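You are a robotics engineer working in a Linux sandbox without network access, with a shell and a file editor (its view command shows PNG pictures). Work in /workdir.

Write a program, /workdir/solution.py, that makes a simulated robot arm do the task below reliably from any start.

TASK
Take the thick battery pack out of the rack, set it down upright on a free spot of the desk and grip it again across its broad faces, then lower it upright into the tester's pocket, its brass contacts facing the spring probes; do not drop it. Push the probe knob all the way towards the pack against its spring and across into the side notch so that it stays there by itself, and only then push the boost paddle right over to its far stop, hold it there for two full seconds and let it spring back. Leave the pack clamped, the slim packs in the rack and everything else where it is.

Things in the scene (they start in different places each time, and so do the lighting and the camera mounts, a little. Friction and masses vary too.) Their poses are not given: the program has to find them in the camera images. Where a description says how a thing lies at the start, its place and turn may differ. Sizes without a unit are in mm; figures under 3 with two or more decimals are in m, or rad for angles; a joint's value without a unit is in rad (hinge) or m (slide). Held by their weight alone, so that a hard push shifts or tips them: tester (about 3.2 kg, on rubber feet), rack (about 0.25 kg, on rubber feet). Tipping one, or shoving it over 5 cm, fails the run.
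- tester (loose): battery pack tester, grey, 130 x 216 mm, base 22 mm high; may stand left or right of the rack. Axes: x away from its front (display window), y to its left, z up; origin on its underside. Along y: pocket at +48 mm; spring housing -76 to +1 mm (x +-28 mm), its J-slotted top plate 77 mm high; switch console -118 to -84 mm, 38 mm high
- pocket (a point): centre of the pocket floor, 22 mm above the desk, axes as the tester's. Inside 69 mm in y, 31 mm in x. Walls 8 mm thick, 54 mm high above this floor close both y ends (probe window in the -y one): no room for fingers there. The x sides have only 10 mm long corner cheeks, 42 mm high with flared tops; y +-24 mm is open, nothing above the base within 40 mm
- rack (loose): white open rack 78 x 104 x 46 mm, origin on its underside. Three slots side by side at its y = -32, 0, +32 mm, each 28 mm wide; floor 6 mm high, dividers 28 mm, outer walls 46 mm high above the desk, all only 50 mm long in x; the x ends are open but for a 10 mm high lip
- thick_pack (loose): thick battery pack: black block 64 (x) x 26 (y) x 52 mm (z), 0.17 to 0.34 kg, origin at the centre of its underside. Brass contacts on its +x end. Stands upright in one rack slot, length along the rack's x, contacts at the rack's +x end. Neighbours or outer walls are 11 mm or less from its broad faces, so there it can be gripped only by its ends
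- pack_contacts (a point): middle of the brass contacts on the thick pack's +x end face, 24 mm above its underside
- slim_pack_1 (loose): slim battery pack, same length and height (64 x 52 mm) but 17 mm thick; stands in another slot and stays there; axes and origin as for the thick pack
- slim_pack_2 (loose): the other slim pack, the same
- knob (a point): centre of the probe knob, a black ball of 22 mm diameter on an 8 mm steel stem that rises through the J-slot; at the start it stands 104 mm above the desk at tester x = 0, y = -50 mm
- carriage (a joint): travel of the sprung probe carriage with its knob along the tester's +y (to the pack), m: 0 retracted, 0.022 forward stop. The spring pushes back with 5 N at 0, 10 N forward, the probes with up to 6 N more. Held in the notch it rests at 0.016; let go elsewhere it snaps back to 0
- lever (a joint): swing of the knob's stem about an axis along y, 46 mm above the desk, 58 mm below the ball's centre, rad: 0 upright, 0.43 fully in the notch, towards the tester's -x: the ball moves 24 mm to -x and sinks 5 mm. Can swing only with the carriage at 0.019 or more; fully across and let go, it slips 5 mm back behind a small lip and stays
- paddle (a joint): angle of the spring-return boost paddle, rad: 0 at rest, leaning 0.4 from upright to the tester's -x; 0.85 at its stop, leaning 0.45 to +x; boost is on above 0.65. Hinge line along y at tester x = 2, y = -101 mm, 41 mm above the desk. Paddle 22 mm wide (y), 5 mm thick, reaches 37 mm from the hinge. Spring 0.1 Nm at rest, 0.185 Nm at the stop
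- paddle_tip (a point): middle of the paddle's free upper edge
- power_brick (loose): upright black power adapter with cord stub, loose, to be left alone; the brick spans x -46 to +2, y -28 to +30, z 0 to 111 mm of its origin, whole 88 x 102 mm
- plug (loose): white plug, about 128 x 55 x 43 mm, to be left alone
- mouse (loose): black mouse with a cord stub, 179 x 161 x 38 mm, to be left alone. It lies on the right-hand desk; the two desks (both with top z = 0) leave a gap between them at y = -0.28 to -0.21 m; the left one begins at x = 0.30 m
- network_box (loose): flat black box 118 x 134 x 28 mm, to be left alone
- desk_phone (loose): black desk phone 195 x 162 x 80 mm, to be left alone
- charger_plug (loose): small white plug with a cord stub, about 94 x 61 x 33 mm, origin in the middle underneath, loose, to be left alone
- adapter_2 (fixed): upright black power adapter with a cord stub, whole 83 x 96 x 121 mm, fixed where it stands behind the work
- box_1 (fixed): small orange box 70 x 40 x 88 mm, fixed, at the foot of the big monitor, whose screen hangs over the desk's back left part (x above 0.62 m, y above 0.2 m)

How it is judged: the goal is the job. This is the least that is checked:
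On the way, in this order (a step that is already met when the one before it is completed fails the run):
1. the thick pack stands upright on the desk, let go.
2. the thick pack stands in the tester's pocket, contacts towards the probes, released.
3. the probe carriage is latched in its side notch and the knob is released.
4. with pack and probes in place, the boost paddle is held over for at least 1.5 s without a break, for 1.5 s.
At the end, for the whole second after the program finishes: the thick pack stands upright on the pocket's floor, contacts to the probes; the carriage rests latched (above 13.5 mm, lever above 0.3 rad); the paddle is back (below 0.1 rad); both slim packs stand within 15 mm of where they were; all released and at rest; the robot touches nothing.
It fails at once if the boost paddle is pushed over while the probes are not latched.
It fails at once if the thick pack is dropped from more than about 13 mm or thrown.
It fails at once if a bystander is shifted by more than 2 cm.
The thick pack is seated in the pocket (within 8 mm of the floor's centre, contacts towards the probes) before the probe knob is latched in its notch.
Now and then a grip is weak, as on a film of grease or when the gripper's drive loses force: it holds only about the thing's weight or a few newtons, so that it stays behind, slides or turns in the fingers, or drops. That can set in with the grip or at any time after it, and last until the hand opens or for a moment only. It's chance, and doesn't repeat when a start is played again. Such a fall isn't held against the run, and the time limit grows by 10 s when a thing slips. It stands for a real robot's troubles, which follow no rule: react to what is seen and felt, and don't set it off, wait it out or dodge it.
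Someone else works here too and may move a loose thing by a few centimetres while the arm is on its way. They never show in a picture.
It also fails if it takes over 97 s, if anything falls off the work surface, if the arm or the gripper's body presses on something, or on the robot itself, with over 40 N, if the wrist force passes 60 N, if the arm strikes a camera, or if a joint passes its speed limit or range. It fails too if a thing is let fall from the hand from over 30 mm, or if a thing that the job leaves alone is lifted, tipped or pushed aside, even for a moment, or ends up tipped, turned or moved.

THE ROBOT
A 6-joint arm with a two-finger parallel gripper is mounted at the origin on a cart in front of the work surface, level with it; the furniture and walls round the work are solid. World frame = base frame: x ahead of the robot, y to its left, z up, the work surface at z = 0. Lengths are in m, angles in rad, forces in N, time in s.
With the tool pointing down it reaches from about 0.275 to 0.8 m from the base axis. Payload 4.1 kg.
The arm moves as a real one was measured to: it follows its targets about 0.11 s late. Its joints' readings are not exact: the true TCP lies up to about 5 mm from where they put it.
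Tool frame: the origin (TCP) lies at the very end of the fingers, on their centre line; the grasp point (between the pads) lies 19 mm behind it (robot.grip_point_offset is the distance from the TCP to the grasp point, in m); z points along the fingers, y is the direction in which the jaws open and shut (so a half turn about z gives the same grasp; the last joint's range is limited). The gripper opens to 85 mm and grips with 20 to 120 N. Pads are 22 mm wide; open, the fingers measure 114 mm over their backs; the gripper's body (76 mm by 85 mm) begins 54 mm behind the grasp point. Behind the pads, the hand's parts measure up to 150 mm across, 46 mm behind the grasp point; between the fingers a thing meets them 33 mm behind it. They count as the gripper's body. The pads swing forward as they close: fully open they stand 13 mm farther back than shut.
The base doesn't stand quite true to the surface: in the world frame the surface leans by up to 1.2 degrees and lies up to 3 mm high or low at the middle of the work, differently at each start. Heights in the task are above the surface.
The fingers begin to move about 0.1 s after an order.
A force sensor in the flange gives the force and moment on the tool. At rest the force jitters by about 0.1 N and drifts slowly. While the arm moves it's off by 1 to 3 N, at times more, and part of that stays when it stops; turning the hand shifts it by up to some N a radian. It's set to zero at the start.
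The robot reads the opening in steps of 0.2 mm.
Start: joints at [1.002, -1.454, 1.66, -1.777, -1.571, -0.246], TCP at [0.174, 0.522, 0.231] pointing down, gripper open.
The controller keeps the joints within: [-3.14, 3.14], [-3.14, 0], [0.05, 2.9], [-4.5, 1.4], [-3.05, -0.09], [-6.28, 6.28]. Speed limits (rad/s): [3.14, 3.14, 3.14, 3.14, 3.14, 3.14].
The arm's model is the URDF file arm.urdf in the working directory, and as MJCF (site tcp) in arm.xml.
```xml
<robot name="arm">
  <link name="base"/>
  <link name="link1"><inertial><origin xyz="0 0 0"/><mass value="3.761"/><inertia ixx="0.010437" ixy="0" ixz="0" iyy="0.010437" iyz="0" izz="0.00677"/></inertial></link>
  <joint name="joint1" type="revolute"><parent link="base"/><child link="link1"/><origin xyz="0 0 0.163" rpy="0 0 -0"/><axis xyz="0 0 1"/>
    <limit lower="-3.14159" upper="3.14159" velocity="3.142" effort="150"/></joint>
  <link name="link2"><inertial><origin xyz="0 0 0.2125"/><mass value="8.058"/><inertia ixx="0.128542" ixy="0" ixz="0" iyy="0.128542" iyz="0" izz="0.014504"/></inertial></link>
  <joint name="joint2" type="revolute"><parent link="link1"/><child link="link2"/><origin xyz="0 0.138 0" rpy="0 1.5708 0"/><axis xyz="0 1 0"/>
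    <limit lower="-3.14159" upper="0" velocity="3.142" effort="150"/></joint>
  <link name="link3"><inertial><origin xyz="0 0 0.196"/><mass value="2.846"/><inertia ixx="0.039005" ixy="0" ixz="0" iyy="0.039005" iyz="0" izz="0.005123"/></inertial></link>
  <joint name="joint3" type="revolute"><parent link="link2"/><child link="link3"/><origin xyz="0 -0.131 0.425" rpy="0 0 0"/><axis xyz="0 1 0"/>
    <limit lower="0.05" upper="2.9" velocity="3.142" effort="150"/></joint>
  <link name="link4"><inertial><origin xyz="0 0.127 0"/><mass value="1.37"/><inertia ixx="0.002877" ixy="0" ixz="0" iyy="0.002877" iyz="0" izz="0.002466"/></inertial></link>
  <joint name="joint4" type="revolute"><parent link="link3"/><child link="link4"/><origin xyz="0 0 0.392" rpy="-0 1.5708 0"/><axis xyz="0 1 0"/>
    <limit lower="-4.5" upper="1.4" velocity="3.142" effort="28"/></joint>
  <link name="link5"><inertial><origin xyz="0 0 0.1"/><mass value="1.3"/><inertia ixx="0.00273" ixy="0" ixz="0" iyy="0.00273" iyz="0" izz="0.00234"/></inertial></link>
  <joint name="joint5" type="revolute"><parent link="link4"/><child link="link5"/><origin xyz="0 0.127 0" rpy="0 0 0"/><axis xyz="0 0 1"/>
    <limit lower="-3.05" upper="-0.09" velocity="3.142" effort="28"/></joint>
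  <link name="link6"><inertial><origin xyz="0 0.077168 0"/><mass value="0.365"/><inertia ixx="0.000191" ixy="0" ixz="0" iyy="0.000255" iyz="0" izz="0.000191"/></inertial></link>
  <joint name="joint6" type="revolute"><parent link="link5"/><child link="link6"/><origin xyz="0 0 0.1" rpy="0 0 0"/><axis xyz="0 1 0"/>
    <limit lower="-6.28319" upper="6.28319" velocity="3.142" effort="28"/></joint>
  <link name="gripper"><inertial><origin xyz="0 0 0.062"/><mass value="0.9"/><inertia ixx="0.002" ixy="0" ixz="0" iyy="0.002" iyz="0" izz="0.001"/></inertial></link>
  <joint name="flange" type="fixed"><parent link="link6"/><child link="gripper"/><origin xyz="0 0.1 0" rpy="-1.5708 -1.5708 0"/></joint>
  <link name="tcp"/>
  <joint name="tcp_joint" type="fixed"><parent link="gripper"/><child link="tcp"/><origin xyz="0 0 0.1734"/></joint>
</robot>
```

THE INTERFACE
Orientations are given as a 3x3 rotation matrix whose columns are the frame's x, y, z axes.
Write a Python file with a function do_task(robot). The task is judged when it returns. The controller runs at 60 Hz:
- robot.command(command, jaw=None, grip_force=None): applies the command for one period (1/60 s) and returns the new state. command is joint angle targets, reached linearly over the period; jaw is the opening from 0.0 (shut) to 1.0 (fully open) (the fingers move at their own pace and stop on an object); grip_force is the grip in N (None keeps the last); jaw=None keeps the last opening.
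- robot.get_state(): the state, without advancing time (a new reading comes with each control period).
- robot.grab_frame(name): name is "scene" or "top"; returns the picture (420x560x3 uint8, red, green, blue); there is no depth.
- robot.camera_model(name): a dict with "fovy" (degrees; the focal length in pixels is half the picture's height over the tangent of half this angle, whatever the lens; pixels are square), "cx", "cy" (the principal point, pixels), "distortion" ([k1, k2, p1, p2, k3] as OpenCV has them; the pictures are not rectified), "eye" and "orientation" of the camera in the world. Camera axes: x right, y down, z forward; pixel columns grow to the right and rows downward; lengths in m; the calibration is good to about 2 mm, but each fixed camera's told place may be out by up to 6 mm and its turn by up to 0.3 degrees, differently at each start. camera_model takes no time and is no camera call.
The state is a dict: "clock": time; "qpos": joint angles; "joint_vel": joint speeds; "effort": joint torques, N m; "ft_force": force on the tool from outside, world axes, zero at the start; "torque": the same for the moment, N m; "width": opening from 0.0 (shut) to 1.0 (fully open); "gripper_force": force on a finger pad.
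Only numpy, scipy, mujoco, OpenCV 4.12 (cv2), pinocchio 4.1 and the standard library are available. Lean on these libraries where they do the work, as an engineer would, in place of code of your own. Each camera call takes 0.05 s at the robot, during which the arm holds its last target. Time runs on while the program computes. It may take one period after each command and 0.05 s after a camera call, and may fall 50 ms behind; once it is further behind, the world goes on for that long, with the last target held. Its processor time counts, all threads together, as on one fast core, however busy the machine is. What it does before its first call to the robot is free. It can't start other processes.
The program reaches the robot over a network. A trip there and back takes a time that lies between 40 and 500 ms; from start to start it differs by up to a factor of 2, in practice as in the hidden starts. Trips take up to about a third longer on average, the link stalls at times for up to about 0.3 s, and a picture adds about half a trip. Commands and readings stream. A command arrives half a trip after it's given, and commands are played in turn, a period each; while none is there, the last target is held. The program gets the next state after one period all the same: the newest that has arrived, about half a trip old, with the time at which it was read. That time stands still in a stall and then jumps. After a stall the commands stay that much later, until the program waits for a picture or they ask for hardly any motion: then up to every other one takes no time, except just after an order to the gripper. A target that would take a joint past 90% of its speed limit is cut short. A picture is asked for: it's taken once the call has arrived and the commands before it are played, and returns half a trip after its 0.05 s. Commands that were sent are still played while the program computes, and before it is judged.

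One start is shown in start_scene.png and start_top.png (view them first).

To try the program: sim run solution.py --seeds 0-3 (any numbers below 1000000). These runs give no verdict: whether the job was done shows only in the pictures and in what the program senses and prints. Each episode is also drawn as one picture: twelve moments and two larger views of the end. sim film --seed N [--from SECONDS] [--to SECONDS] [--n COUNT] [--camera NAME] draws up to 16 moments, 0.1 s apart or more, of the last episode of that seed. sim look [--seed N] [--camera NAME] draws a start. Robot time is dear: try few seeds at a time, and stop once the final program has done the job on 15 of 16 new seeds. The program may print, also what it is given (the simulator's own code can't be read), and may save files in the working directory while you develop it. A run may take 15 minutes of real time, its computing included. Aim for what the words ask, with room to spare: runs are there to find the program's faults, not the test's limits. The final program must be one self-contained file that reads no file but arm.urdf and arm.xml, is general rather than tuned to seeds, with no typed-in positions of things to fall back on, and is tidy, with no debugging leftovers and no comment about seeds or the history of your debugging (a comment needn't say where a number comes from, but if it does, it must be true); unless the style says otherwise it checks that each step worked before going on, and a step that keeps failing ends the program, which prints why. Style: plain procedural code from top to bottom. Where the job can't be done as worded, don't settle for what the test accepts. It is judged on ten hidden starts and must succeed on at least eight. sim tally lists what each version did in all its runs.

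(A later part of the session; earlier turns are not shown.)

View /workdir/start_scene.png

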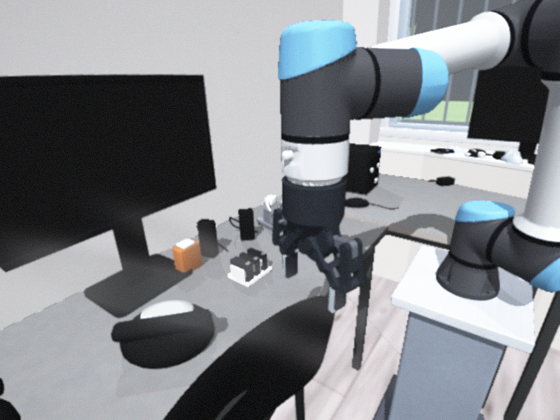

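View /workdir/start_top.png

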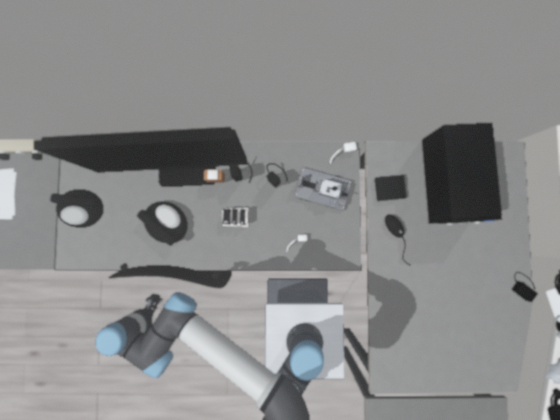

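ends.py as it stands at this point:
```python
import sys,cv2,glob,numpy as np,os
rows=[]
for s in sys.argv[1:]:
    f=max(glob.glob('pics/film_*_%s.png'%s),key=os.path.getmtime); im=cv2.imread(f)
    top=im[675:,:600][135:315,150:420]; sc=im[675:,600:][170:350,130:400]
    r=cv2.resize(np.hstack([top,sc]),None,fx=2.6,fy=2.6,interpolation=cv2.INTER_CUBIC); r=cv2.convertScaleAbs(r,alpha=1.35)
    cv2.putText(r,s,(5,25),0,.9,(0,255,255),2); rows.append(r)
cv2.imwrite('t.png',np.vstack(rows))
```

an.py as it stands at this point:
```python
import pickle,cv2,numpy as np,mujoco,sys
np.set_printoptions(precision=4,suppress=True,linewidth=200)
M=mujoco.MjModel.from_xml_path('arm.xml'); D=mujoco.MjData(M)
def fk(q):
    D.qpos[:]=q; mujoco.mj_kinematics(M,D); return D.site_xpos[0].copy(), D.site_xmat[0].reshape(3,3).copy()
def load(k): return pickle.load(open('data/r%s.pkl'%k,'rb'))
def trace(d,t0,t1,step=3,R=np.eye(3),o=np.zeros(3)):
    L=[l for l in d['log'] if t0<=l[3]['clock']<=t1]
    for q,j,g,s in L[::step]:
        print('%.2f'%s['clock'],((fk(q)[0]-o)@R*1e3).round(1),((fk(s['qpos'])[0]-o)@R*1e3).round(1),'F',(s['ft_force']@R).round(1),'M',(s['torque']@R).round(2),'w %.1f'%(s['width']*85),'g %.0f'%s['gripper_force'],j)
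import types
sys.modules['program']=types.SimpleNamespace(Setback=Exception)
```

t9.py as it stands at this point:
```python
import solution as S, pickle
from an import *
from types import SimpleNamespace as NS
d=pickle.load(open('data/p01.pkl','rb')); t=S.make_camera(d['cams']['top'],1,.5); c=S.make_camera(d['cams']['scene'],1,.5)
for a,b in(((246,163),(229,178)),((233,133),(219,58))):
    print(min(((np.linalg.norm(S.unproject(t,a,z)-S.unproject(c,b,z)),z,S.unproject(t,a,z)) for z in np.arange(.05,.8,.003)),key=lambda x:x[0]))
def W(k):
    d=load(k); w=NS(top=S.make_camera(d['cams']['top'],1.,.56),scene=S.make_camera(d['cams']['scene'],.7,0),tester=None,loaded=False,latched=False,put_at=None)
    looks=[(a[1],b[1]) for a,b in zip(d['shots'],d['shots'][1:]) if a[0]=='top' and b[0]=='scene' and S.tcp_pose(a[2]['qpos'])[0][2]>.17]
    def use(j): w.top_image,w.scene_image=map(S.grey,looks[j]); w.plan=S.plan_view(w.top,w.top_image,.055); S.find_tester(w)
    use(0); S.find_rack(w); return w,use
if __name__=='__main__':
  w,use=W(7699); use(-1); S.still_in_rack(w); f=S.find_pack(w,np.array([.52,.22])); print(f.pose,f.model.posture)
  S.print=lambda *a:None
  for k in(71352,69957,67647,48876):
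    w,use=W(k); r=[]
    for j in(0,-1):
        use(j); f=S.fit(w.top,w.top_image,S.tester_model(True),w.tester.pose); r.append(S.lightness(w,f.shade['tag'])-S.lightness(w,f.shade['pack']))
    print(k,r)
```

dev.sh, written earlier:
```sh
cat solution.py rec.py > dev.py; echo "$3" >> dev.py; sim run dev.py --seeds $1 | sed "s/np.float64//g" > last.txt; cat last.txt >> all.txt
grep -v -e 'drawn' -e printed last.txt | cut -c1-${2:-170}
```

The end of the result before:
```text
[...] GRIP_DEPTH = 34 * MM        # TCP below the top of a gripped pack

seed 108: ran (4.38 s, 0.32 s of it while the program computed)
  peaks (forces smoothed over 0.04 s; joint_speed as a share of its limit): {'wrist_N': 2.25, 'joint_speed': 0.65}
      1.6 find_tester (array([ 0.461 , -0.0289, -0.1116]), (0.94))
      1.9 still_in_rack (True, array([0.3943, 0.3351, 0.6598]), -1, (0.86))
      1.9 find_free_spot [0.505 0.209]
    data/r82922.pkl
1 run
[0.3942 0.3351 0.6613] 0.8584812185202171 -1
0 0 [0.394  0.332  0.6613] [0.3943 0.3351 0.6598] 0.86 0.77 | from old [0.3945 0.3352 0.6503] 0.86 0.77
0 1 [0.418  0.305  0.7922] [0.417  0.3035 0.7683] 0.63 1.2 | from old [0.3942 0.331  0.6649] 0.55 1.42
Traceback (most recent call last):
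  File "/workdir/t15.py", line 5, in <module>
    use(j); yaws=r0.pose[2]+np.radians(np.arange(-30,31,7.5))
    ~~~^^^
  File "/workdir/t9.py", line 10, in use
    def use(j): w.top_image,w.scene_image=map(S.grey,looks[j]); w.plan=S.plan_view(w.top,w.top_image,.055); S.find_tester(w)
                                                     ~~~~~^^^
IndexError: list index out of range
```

```bash
cd /workdir && cp solution.py v5.py && sim run solution.py --seeds 112-115 | tee -a final.txt | grep -v drawn; python ends.py 112 113 114 115
```

View /workdir/t.png

```text
seed 112: ran (67.53 s, 0.42 s of it while the program computed)
  peaks (forces smoothed over 0.04 s; joint_speed as a share of its limit): {'wrist_N': 28.19, 'joint_speed': 0.69}
  printed:
    The pack is seated in the pocket.
    The knob is latched in its notch.
    The paddle was held at its stop for 2.3 s, with at least 19 N.
    Done after 66 s.
seed 113: ran (65.1 s, 0.52 s of it while the program computed)
  peaks (forces smoothed over 0.04 s; joint_speed as a share of its limit): {'wrist_N': 27.53, 'joint_speed': 0.68}
  printed:
    The pack is seated in the pocket.
    The knob is latched in its notch.
    The paddle was held at its stop for 2.3 s, with at least 18 N.
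    Done after 64 s.
seed 114: ran (69.08 s, 0.63 s of it while the program computed)
  peaks (forces smoothed over 0.04 s; joint_speed as a share of its limit): {'wrist_N': 27.72, 'joint_speed': 0.68}
  printed:
    The pack is seated in the pocket.
    The knob is latched in its notch.
    The paddle was held at its stop for 2.3 s, with at least 17 N.
    Done after 68 s.
seed 115: ran (78.01 s, 0.38 s of it while the program computed)
  peaks (forces smoothed over 0.04 s; joint_speed as a share of its limit): {'wrist_N': 28.75, 'joint_speed': 0.68}
  printed:
    Setback in load_tester at 11 s: the grip went weak.
    The pack is seated in the pocket.
    The knob is latched in its notch.
    The paddle was held at its stop for 2.3 s, with at least 20 N.
    Done after 77 s.
4 run
```

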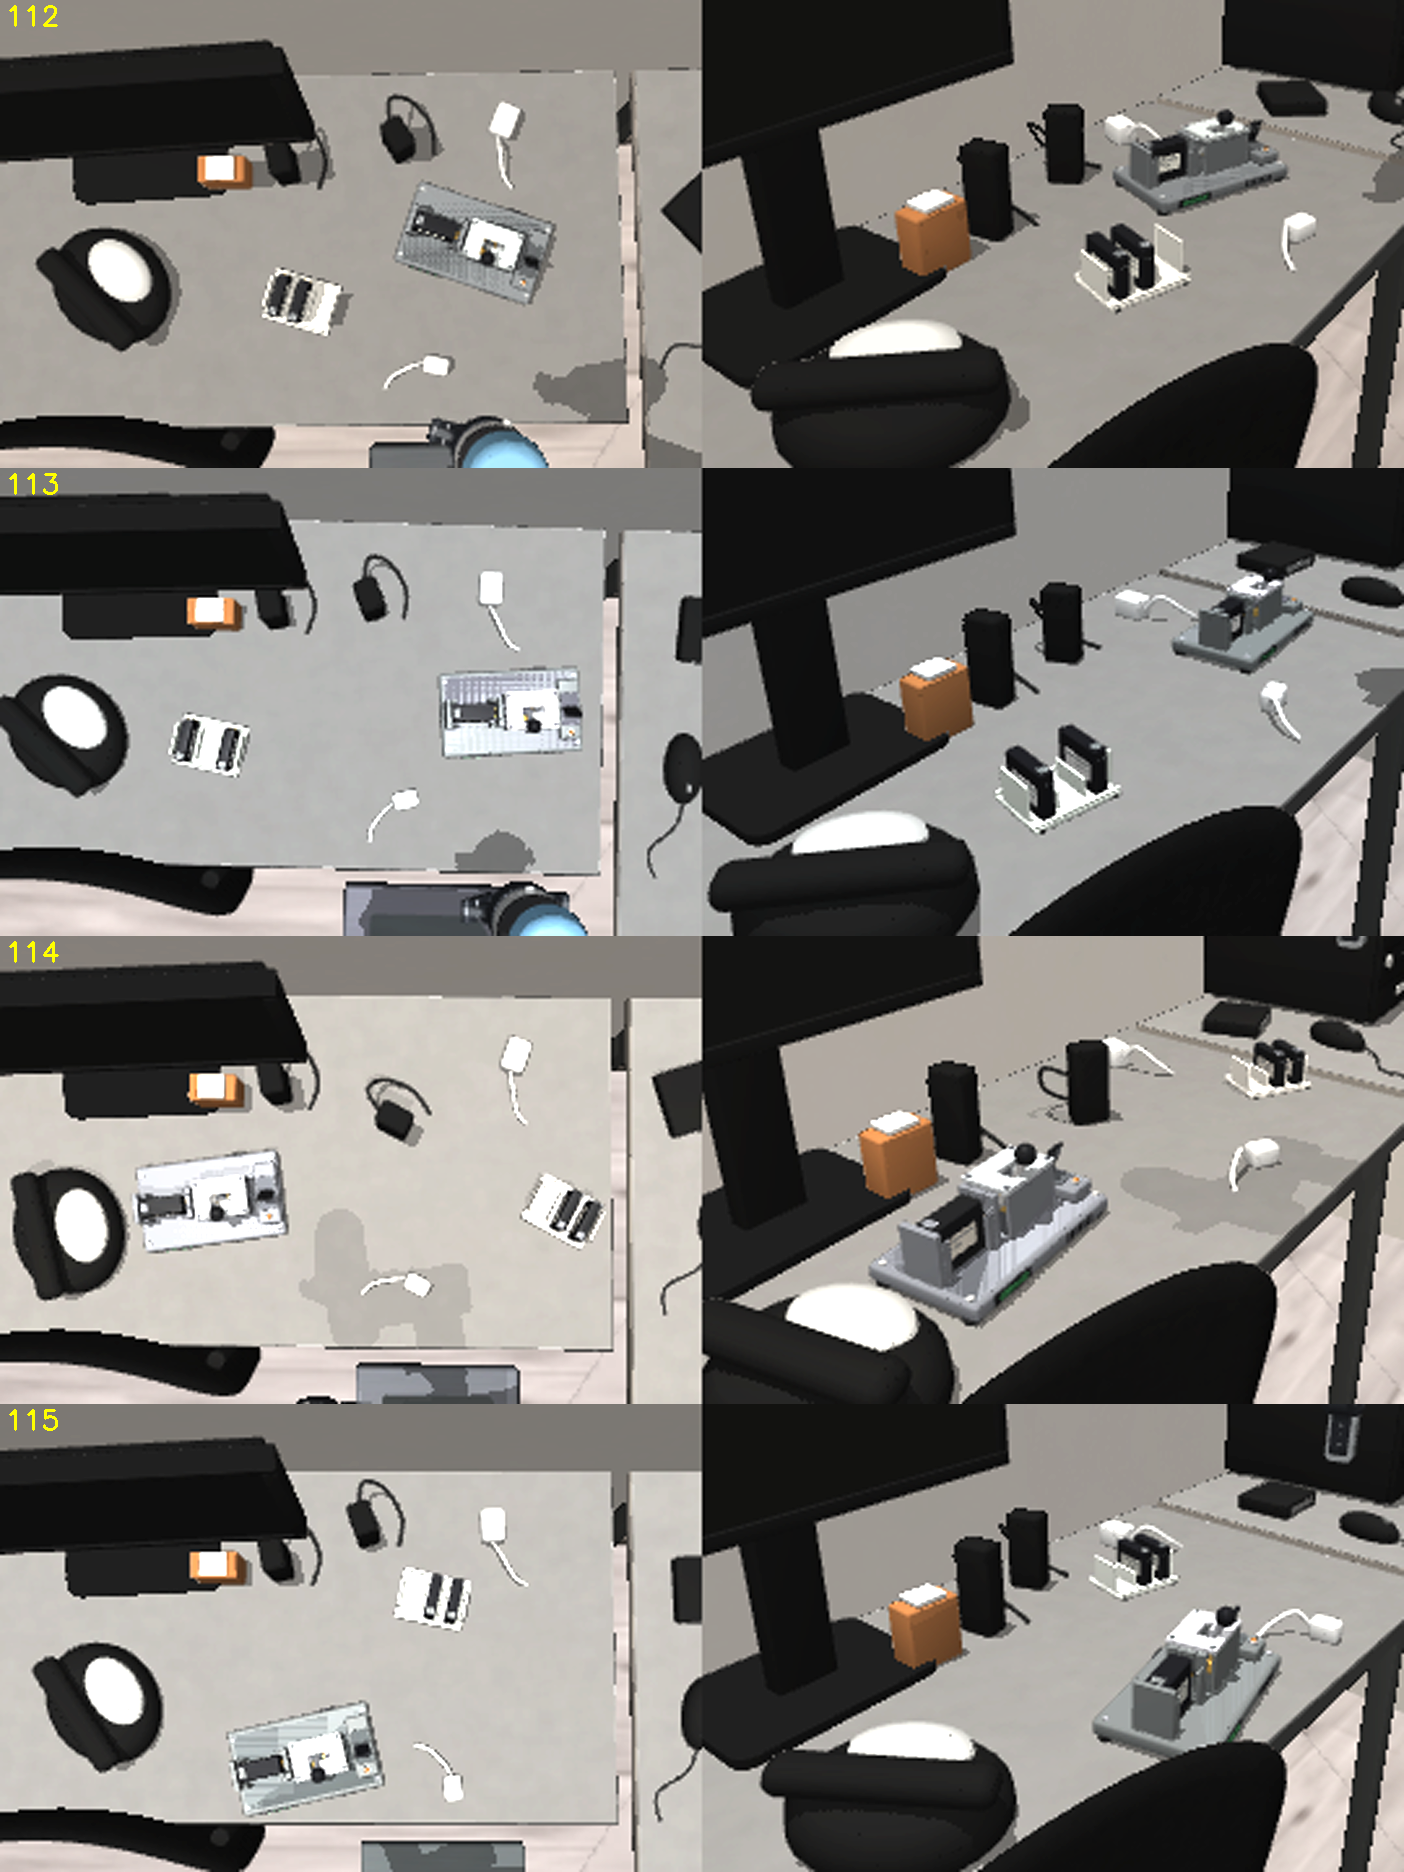

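```bash
cd /workdir && sim run solution.py --seeds 116-119 | tee -a final.txt | grep -v drawn; python ends.py 116 117 118 119
```

View /workdir/t.png

```text
seed 116: ran (57.21 s, 0.42 s of it while the program computed)
  peaks (forces smoothed over 0.04 s; joint_speed as a share of its limit): {'wrist_N': 51.4, 'joint_speed': 0.35}
  printed:
    Setback in load_tester at 8 s: the open fingers landed on something.
    Setback in load_tester at 16 s: the open fingers landed on something.
    Setback in load_tester at 24 s: the open fingers landed on something.
    Setback in load_tester at 32 s: the open fingers landed on something.
    Setback in load_tester at 40 s: the open fingers landed on something.
    Setback in load_tester at 48 s: the open fingers landed on something.
    Setback in load_tester at 56 s: the open fingers landed on something.
    Giving up: load_tester failed 7 times.
seed 117: ran (82.28 s, 0.42 s of it while the program computed)
  peaks (forces smoothed over 0.04 s; joint_speed as a share of its limit): {'wrist_N': 28.82, 'joint_speed': 0.68}; upsets: ['tester was moved 29 mm at 38.7 s']
  printed:
    Setback in load_tester at 11 s: the grip went weak.
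    Setback in load_tester at 40 s: the tester has been moved.
    The pack is seated in the pocket.
    The knob is latched in its notch.
    The paddle was held at its stop for 2.3 s, with at least 22 N.
    Done after 81 s.
seed 118: ran (71.8 s, 0.42 s of it while the program computed)
  peaks (forces smoothed over 0.04 s; joint_speed as a share of its limit): {'wrist_N': 30.01, 'joint_speed': 0.68}; upsets: ['tester was moved 15 mm at 28.3 s']
  printed:
    Setback in load_tester at 30 s: the tester has been moved.
    The pack is seated in the pocket.
    The knob is latched in its notch.
    The paddle was held at its stop for 2.3 s, with at least 17 N.
    Done after 70 s.
seed 119: ran (63.02 s, 0.42 s of it while the program computed)
  peaks (forces smoothed over 0.04 s; joint_speed as a share of its limit): {'wrist_N': 30.78, 'joint_speed': 0.68}; upsets: ['tester was moved 27 mm at 11.2 s']
  printed:
    The pack is seated in the pocket.
    The knob is latched in its notch.
    The paddle was held at its stop for 2.3 s, with at least 20 N.
    Done after 62 s.
4 run
```

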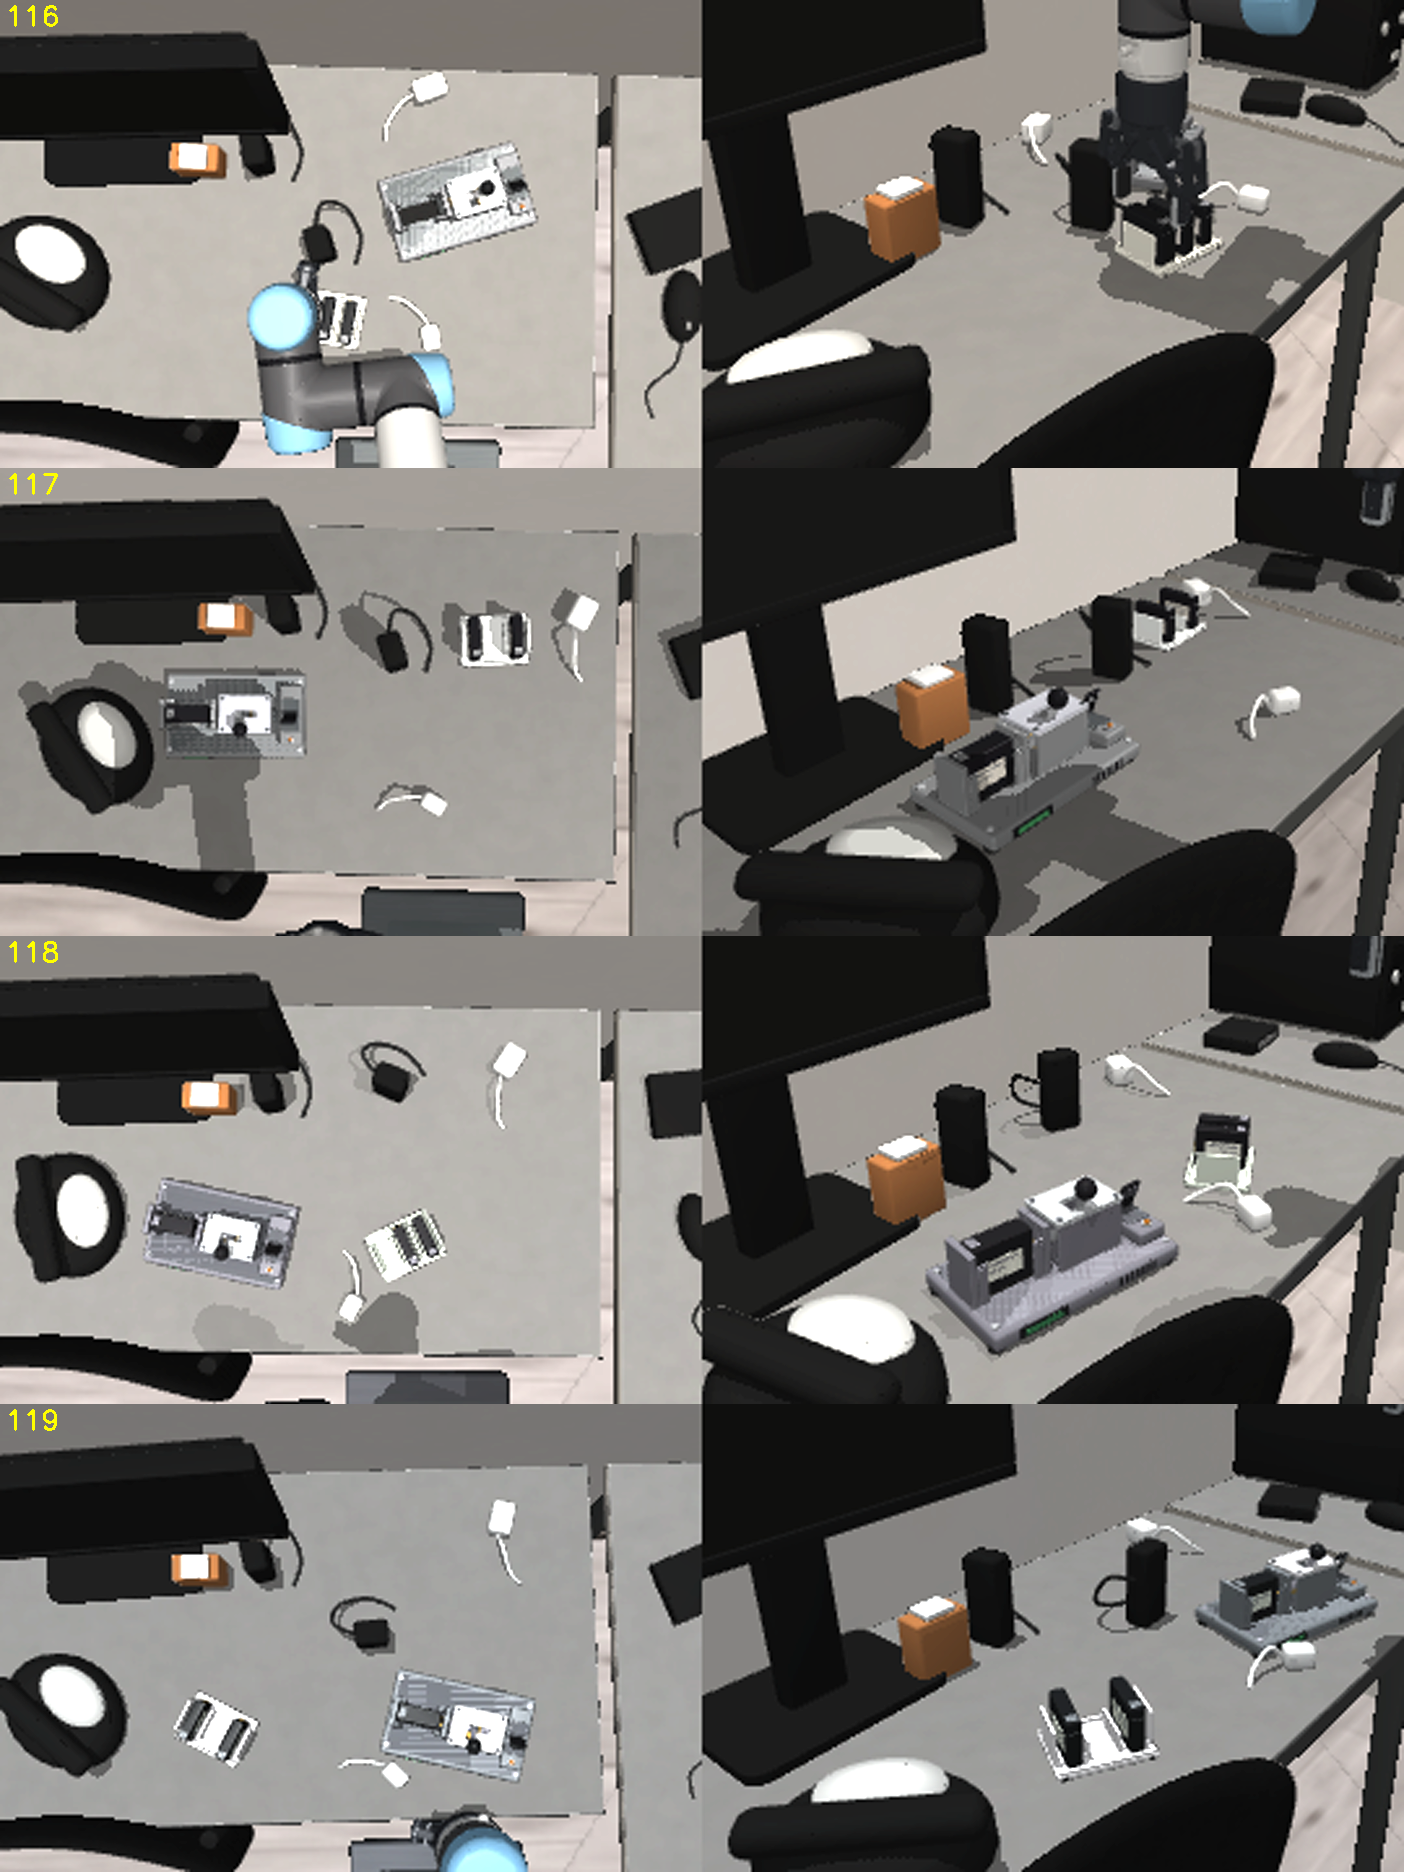

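```bash
cd /workdir && sh dev.sh 116 170 "STOP_AT=9" ; sim film --seed 116 --from 5.5 --to 8.5 --n 6 --camera scene; sim tally | tail -4
```

```text
seed 116: ran (10.39 s, 0.32 s of it while the program computed)
  peaks (forces smoothed over 0.04 s; joint_speed as a share of its limit): {'wrist_N': 51.56, 'joint_speed': 0.35}
      1.7 find_tester (array([ 0.6189, -0.0041,  0.3022]), (0.91))
      1.9 still_in_rack (True, array([ 0.442 ,  0.1743, -0.1643]), 1, (0.97))
      1.9 find_free_spot [ 0.463 -0.094]
      5.4 creep (True, array([0.4499, 0.1997, 0.0605]))
      5.7 feel_down ((0.0623), array([-5.3215, -0.9524, 19.3745, -0.179 ,  1.492 , -0.0074]))
      7.4 creep (True, array([0.4499, 0.1997, 0.0486]))
      7.7 feel_down ((0.0538), array([  7.3237,   1.6997, -14.7177,   0.6023,  -0.4917,   0.2308]))
      7.7 Setback in load_tester at 8 s: the open fingers landed on something.
    data/r73356.pkl
1 run
picture: /workdir/pics/part_3_116.png
version 21, dev.py: 1 runs, on seeds 108; peak wrist force 22 N, highest fall 0 mm, largest shift of a thing to be left alone 0 mm
version 22, dev.py: 1 runs, on seeds 108; peak wrist force 2 N, highest fall 0 mm, largest shift of a thing to be left alone 0 mm
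version 23, solution.py as it stands: 8 runs, on seeds 112-119; peak wrist force 51 N, highest fall 0 mm, largest shift of a thing to be left alone 4 mm
version 24, dev.py: 1 runs, on seeds 116; peak wrist force 52 N, highest fall 0 mm, largest shift of a thing to be left alone 1 mm
```

```bash
cd /workdir && python -c "
from an import *
from scipy.spatial.transform import Rotation as Ro
trace(load(73356),5.7,8.3,3,Ro.from_euler('z',-.164).as_matrix(),np.array([0.4499, 0.1997,0]))" ; cat > t16.py <<'EOF'
from t9 import *
w,use=W(73356); r=w.rack
c=S.to_world(r.pose,0,w.slot*.032,0); pose=np.r_[c[:2],r.pose[2]]
ims=[]
for z in (0.111,0.0):
    g=np.arange(-.13,.13,.0005); X,Y=np.meshgrid(-g,-g,indexing='ij')
    P=np.c_[X.ravel(),Y.ravel(),np.full(X.size,z)]@S.rot_z(pose[2]).T+[c[0],c[1],0]
    px=S.project(w.top,P).reshape(*X.shape,2).astype(np.float32)
    im=cv2.cvtColor(np.uint8(cv2.remap(w.top_image,px,None,cv2.INTER_CUBIC).clip(0,255)),cv2.COLOR_GRAY2BGR)
    for x in(0,50,60,70,80): cv2.line(im,(200,260-2*x),(320,260-2*x),(0,0,255),1)
    cv2.line(im,(260,0),(260,520),(0,255,0),1); ims.append(im)
cv2.imwrite('t.png',np.hstack(ims))
EOF
python t16.py
```

View /workdir/t.png

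View /workdir/pics/part_3_116.png

```text
5.70 [-0.  -0.  62.3] [ 0.2  0.1 62.5] F [1.  0.8 1.6] M [ 0.08 -0.24 -0.  ] w 0.0 g 1 0.0
5.75 [-0.  -0.  62.6] [ 0.2  0.  62.5] F [1.1 0.5 1.9] M [ 0.08 -0.24 -0.  ] w 0.0 g 1 0.0
5.80 [-0.  -0.  63.8] [ 0.1  0.  62.5] F [0.9 0.5 1.5] M [ 0.09 -0.24  0.  ] w 0.0 g 1 0.0
5.85 [-0. -0. 65.] [ 0.1  0.  62.5] F [1.  0.5 1.1] M [ 0.08 -0.22 -0.  ] w 0.0 g 0 0.0
5.90 [-0.  -0.  65.3] [-0.  -0.  62.7] F [ 0.   0.2 -0.2] M [-0.01  0.01  0.01] w 0.0 g 0 0.0
5.95 [-0.  -0.  65.3] [-0.1 -0.  63.4] F [ 0.  0. -0.] M [-0.01  0.   -0.  ] w 0.0 g 0 1.0
6.00 [-0.  -0.  65.3] [-0.  -0.  64.3] F [-0.2 -0.2  0. ] M [-0. -0. -0.] w 0.0 g 0 1.0
6.05 [-0.  -0.  65.3] [ 0.  -0.  64.9] F [-0.  -0.1 -0.1] M [-0. -0. -0.] w 0.0 g 0 1.0
6.10 [-0.  -0.  65.3] [-0.   0.  65.2] F [ 0.   0.5 -0.1] M [-0.01 -0.01  0.01] w 2.4 g 0 1.0
6.15 [-0.  -0.  65.3] [-0.   0.  65.3] F [-0.1  0.  -0.2] M [-0.01  0.    0.  ] w 9.5 g 0 1.0
6.20 [-0.  -0.  65.3] [ 0.  -0.  65.3] F [ 0.2  0.4 -0.1] M [-0.01 -0.01  0.  ] w 17.0 g 0 1.0
6.25 [-0.  -0.  65.3] [-0.   0.  65.3] F [0.1 0.3 0.2] M [-0.    0.   -0.01] w 24.4 g 0 1.0
6.30 [-0.  -0.  65.3] [-0.  -0.  65.3] F [0.  0.3 0.3] M [-0.01 -0.    0.  ] w 31.9 g 0 1.0
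6.35 [-0.  -0.  65.3] [-0.  -0.  65.3] F [-0.2  0.2  0.1] M [-0.01 -0.    0.01] w 39.3 g 0 1.0
6.40 [-0.  -0.  65.3] [-0.  -0.  65.3] F [0.1 0.2 0.1] M [-0.01 -0.01  0.  ] w 46.8 g 0 1.0
6.45 [-0.  -0.  65.3] [-0.1  0.  65.3] F [ 0.1  0.8 -0.3] M [-0.01 -0.    0.  ] w 54.2 g 0 1.0
6.50 [-0.  -0.  65.3] [-0.  -0.  65.3] F [ 0.1  0.4 -0.4] M [-0.  0.  0.] w 61.5 g 0 1.0
6.55 [-0.  -0.  65.3] [-0.1 -0.  65.3] F [ 0.3  0.1 -0.2] M [-0.01 -0.   -0.  ] w 68.6 g 0 1.0
6.60 [-0.  -0.  65.3] [-0.  -0.  65.3] F [-0.1  0.5 -0.5] M [-0.01  0.    0.01] w 75.3 g 0 1.0
6.65 [-0.  -0.  65.3] [-0.  -0.  65.3] F [ 0.4  0.5 -0.3] M [ 0.   -0.    0.01] w 81.7 g 0 1.0
6.70 [-0.  -0.  64.8] [-0.  -0.  65.3] F [ 0.1  0.3 -0.1] M [-0.01 -0.01 -0.  ] w 84.9 g 0 1.0
6.75 [-0.  -0.  60.5] [-0.  -0.  65.3] F [ 0.2  0.5 -0. ] M [-0. -0. -0.] w 85.0 g 0 1.0
6.80 [-0.  -0.  54.3] [-0.  -0.  65.3] F [ 0.   0.4 -0.2] M [-0.01  0.01 -0.  ] w 85.0 g 0 1.0
6.85 [-0.  -0.  51.4] [ 0.1  0.  64.7] F [0.4 0.1 1.4] M [-0.    0.01  0.  ] w 85.0 g 0 1.0
6.90 [-0.  -0.  51.3] [ 0.2  0.1 61.8] F [0.1 0.4 1.6] M [-0.01 -0.02 -0.01] w 85.0 g 0 1.0
6.95 [-0.  -0.  51.3] [ 0.1  0.1 57.5] F [ 0.2  0.8 -0.4] M [-0.01 -0.01 -0.01] w 85.0 g 0 1.0
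7.00 [-0.  -0.  51.3] [ 0.5  0.1 54.6] F [-6.2 -1.2 27.8] M [-0.58 -0.71 -0.17] w 85.0 g 13 1.0
7.05 [-0.  -0.  51.3] [ 1.6  0.3 54.2] F [-9.5 -2.1 35.1] M [-0.74 -0.45 -0.23] w 85.0 g 16 1.0
7.10 [-0.  -0.  51.3] [ 1.9  0.5 54. ] F [-9.9 -2.  36.4] M [-0.73 -0.46 -0.23] w 85.0 g 17 1.0
7.15 [-0.  -0.  51.3] [ 2.1  0.5 54. ] F [-10.2  -2.3  36.5] M [-0.74 -0.43 -0.24] w 85.0 g 17 1.0
7.20 [-0.  -0.  51.3] [ 2.1  0.6 53.9] F [-10.   -2.1  36.5] M [-0.74 -0.44 -0.24] w 85.0 g 17 1.0
7.25 [-0.  -0.  51.1] [ 2.1  0.6 53.9] F [-10.1  -2.2  36.2] M [-0.73 -0.46 -0.23] w 85.0 g 17 1.0
7.30 [-0.  -0.  50.2] [ 2.1  0.6 53.9] F [-10.2  -2.4  36.3] M [-0.73 -0.45 -0.24] w 85.0 g 17 1.0
7.35 [-0.  -0.  49.4] [ 2.1  0.6 53.9] F [-10.3  -2.1  36.6] M [-0.75 -0.44 -0.24] w 85.0 g 17 1.0
7.40 [-0.  -0.  48.6] [ 2.2  0.6 53.8] F [-12.4  -3.2  41.6] M [-0.91 -0.37 -0.3 ] w 85.0 g 19 1.0
7.45 [-0.  -0.  53.8] [ 2.5  0.7 53.5] F [-12.6  -2.8  46.1] M [-0.83 -0.63 -0.26] w 85.0 g 21 1.0
7.50 [-0.  -0.  53.8] [ 2.8  0.8 53.2] F [-13.9  -2.4  52.6] M [-0.85 -0.75 -0.27] w 85.0 g 23 1.0
7.55 [-0.  -0.  53.8] [ 2.7  0.8 53.6] F [-7.2 -0.5 32.8] M [-0.3  -0.86 -0.08] w 85.0 g 16 1.0
7.60 [-0.  -0.  53.8] [ 1.9  0.6 54.4] F [-1.9  0.8 19.5] M [ 0.05 -0.91  0.03] w 85.0 g 9 1.0
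7.65 [-0.  -0.  53.8] [ 1.4  0.5 54.8] F [-1.1  1.2 15.4] M [ 0.07 -0.82  0.04] w 85.0 g 7 1.0
7.70 [-0.  -0.  53.8] [ 1.2  0.4 55. ] F [-0.7  1.  14.9] M [ 0.07 -0.79  0.05] w 85.0 g 6 1.0
7.75 [-0.  -0.  53.8] [ 1.1  0.4 55. ] F [-1.1  1.4 14.6] M [ 0.07 -0.8   0.04] w 85.0 g 6 1.0
7.80 [-0.  -0.  53.8] [ 1.1  0.4 55. ] F [-0.7  1.5 14.5] M [ 0.07 -0.81  0.04] w 85.0 g 6 1.0
7.85 [-0.  -0.  53.8] [ 1.1  0.4 55. ] F [-0.7  1.4 14.6] M [ 0.08 -0.82  0.04] w 85.0 g 6 1.0
7.90 [-0.  -0.  53.8] [ 1.1  0.3 55. ] F [-0.8  1.4 14.9] M [ 0.08 -0.82  0.05] w 85.0 g 6 1.0
7.95 [-0.  -0.  54.1] [ 1.1  0.3 55. ] F [-0.9  1.3 14.6] M [ 0.08 -0.81  0.05] w 85.0 g 6 1.0
8.00 [-0.  -0.  55.6] [ 1.1  0.3 55. ] F [-0.8  1.1 14.8] M [ 0.08 -0.81  0.05] w 85.0 g 6 1.0
8.05 [-0.  -0.  59.3] [ 1.1  0.4 55. ] F [-0.8  1.1 14.2] M [ 0.07 -0.81  0.05] w 85.0 g 6 1.0
8.10 [-0.  -0.  65.4] [ 1.   0.3 55.2] F [-0.   1.1 11.3] M [ 0.07 -0.67  0.04] w 85.0 g 5 1.0
8.15 [-0.  -0.  73.9] [ 0.5  0.2 56. ] F [0.4 1.3 2.6] M [ 0.03 -0.26  0.02] w 85.0 g 1 1.0
8.20 [-0.  -0.  84.4] [-0.  -0.  58.2] F [ 0.1  0.2 -0.6] M [-0.01  0.02 -0.  ] w 85.0 g 0 1.0
8.25 [-0.  -0.  96.4] [-0.3 -0.1 62.8] F [ 0.3  0.8 -1. ] M [-0.01  0.01 -0.  ] w 85.0 g 0 1.0
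8.30 [ -0.  -0. 109.] [-0.2 -0.1 69.7] F [ 0.5  0.4 -0.8] M [-0.01 -0.    0.01] w 85.0 g 0 1.0
(np.float64(0.009658249346102753), np.float64(0.19400000000000012), array([[0.6902, 0.223 , 0.194 ]]))
(np.float64(0.0177004753975347), np.float64(0.5210000000000005), array([[0.7162, 0.2245, 0.521 ]]))
```

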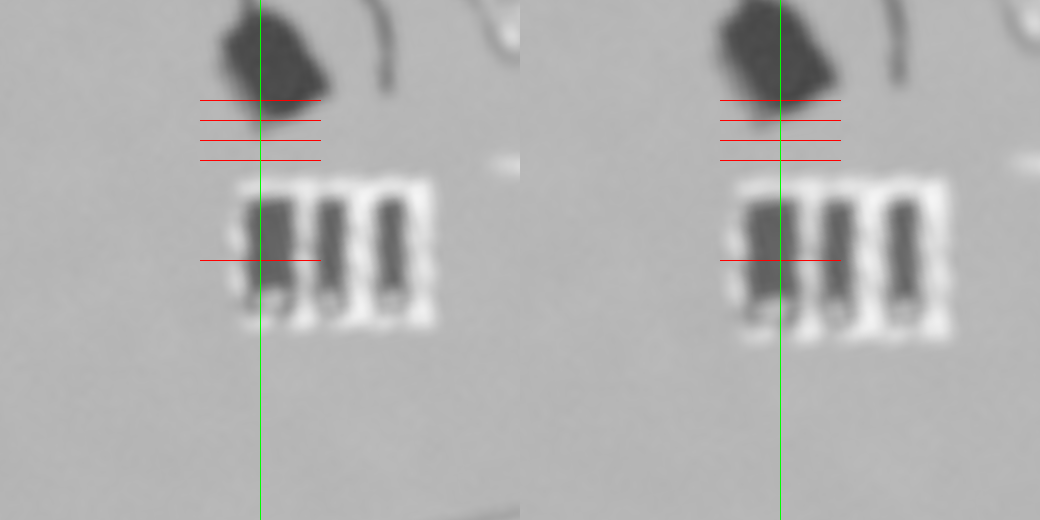

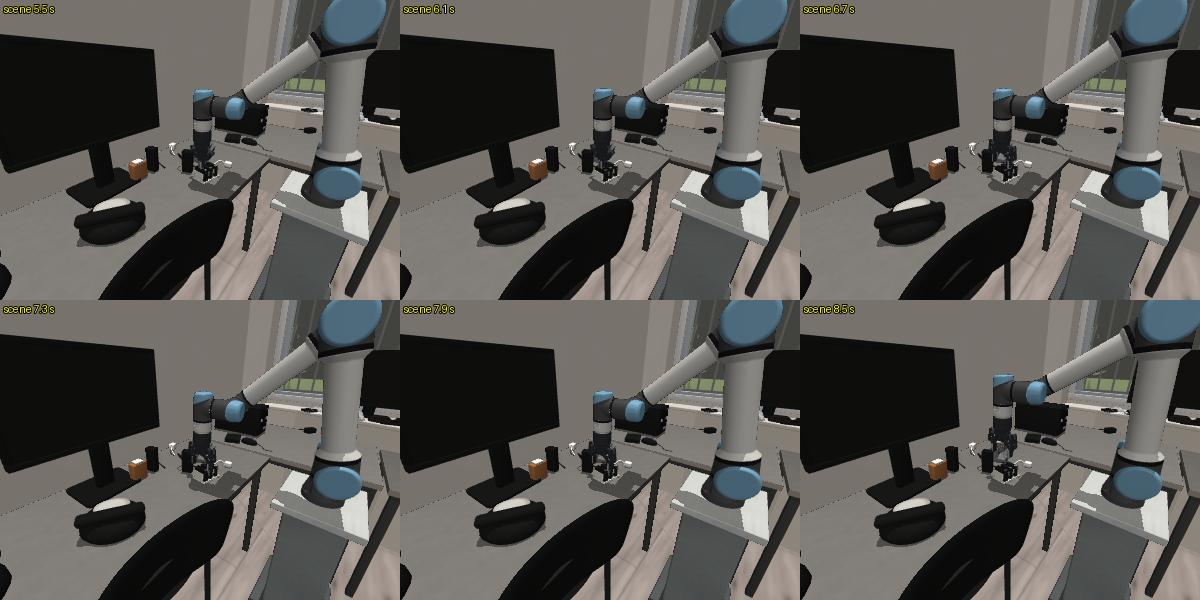

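```bash
cd /workdir && time sim look --seed 116 --camera top; python -c "
import cv2,glob,os
f=max(glob.glob('pics/*.png'),key=os.path.getmtime); print(f,cv2.imread(f).shape)"; sim --help | head -30
```

```text
picture: /workdir/pics/look_27.png
pics/look_27.png (420, 560, 3)
usage: sim [-h] {run,look,film,tally} ...

positional arguments:
  {run,look,film,tally}

options:
  -h, --help            show this help message and exit

real	0m1.465s
user	0m0.044s
sys	0m0.010s
```

```bash
cd /workdir && mkdir -p looks && for s in $(seq 1000 1199); do f=$(sim look --seed $s --camera top | sed 's/picture: //'); mv $f looks/$s.png; done; ls looks | wc -l
cat > survey.py <<'EOF'
from t9 import *
import glob
d=load(73356); top=S.make_camera(d['cams']['top'],1.,.56); res=[]
for f in sorted(glob.glob('looks/*.png')):
    im=S.grey(cv2.imread(f)[...,::-1].copy()); plan=S.plan_view(top,im,.055)
    p=S.search(plan,S.rack_model(None),np.radians(np.arange(-90,90,7.5)))
    fs=[(S.fit(top,im,S.rack_model(s),p,5,0),s) for s in(-1,0,1)]; r,s=min(fs,key=lambda a:a[0].misfit)
    w=NS(black=r.shade['pack'],desk=r.shade['desk'])
    dark=np.uint8(S.lightness(w,S.plan_view(top,im,.10))<0.0); dark=cv2.morphologyEx(dark,cv2.MORPH_OPEN,np.ones((5,5)))>0
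    x,y=S.map_cells(); L=np.c_[x[dark]-r.pose[0],y[dark]-r.pose[1]]@S.rot_z(r.pose[2])[:2,:2]*1e3
    L=L[(abs(L[:,0])>42)|(abs(L[:,1])>56)]
    gap=np.hypot(np.maximum(abs(L[:,0])-39,0),np.maximum(abs(L[:,1])-52,0)).min()
    M_=L[abs(L[:,1]-32*s)<20]; along=abs(M_[:,0]).min() if len(M_) else 999
    res.append((f[6:10],round(r.explained,2),round(gap),round(along),r.pose.round(2)))
ok=[r for r in res if r[1]>.6]; print(len(ok))
print('gap',sorted(r[2] for r in ok)[:40])
for r in sorted(ok,key=lambda r:r[3])[:14]: print(r)
print([r for r in res if r[1]<.72])
EOF
python survey.py | sed 's/np.float64//g'
```

```text
224
((0.009658249346102753), (0.19400000000000012), array([[0.6902, 0.223 , 0.194 ]]))
((0.0177004753975347), (0.5210000000000005), array([[0.7162, 0.2245, 0.521 ]]))
224
gap [6, 6, 7, 12, 26, 27, 28, 28, 28, 29, 30, 30, 30, 30, 30, 31, 32, 34, 35, 35, 36, 36, 36, 37, 37, 37, 37, 37, 37, 37, 38, 39, 42, 44, 44, 44, 45, 45, 45, 46]
('1166', (0.92), 6, 51, array([0.46, 0.36, 0.43]))
('1193', (0.93), 28, 67, array([ 0.61, -0.  ,  0.07]))
('1132', (0.9), 29, 72, array([0.38, 0.33, 0.19]))
('1014', (0.96), 34, 73, array([0.58, 0.03, 0.6 ]))
('top_', (0.88), 36, 75, array([0.59, 0.22, 0.03]))
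('1149', (0.92), 37, 76, array([ 0.6 , -0.04,  0.48]))
('1080', (0.84), 35, 77, array([0.61, 0.02, 0.  ]))
('1092', (0.94), 36, 77, array([0.4 , 0.32, 0.53]))
('1170', (0.94), 38, 77, array([ 0.58,  0.11, -0.37]))
('1050', (0.9), 39, 86, array([0.54, 0.39, 0.37]))
('1035', (0.9), 45, 87, array([0.57, 0.27, 0.15]))
('1181', (0.9), 45, 88, array([0.57, 0.36, 0.34]))
('1071', (0.89), 50, 89, array([0.58, 0.02, 0.44]))
('1161', (0.93), 51, 90, array([ 0.63, -0.05,  0.66]))
[]
```

```bash
cd /workdir && cat >> survey.py <<'EOF'
ims=[]
for r in sorted(ok,key=lambda r:r[2])[:6]:
    if r[0]=='top_': continue
    im=cv2.imread('looks/%s.png'%r[0]); u,v=S.project(top,[r[4][0],r[4][1],.03])[0].astype(int)
    c=cv2.resize(im[v-35:v+35,u-35:u+35],None,fx=4,fy=4); cv2.putText(c,'%s %d'%(r[0],r[2]),(5,20),0,.7,(0,255,255),2); ims.append(c)
cv2.imwrite('t.png',np.hstack(ims))
EOF
python survey.py >/dev/null
```

View /workdir/t.png

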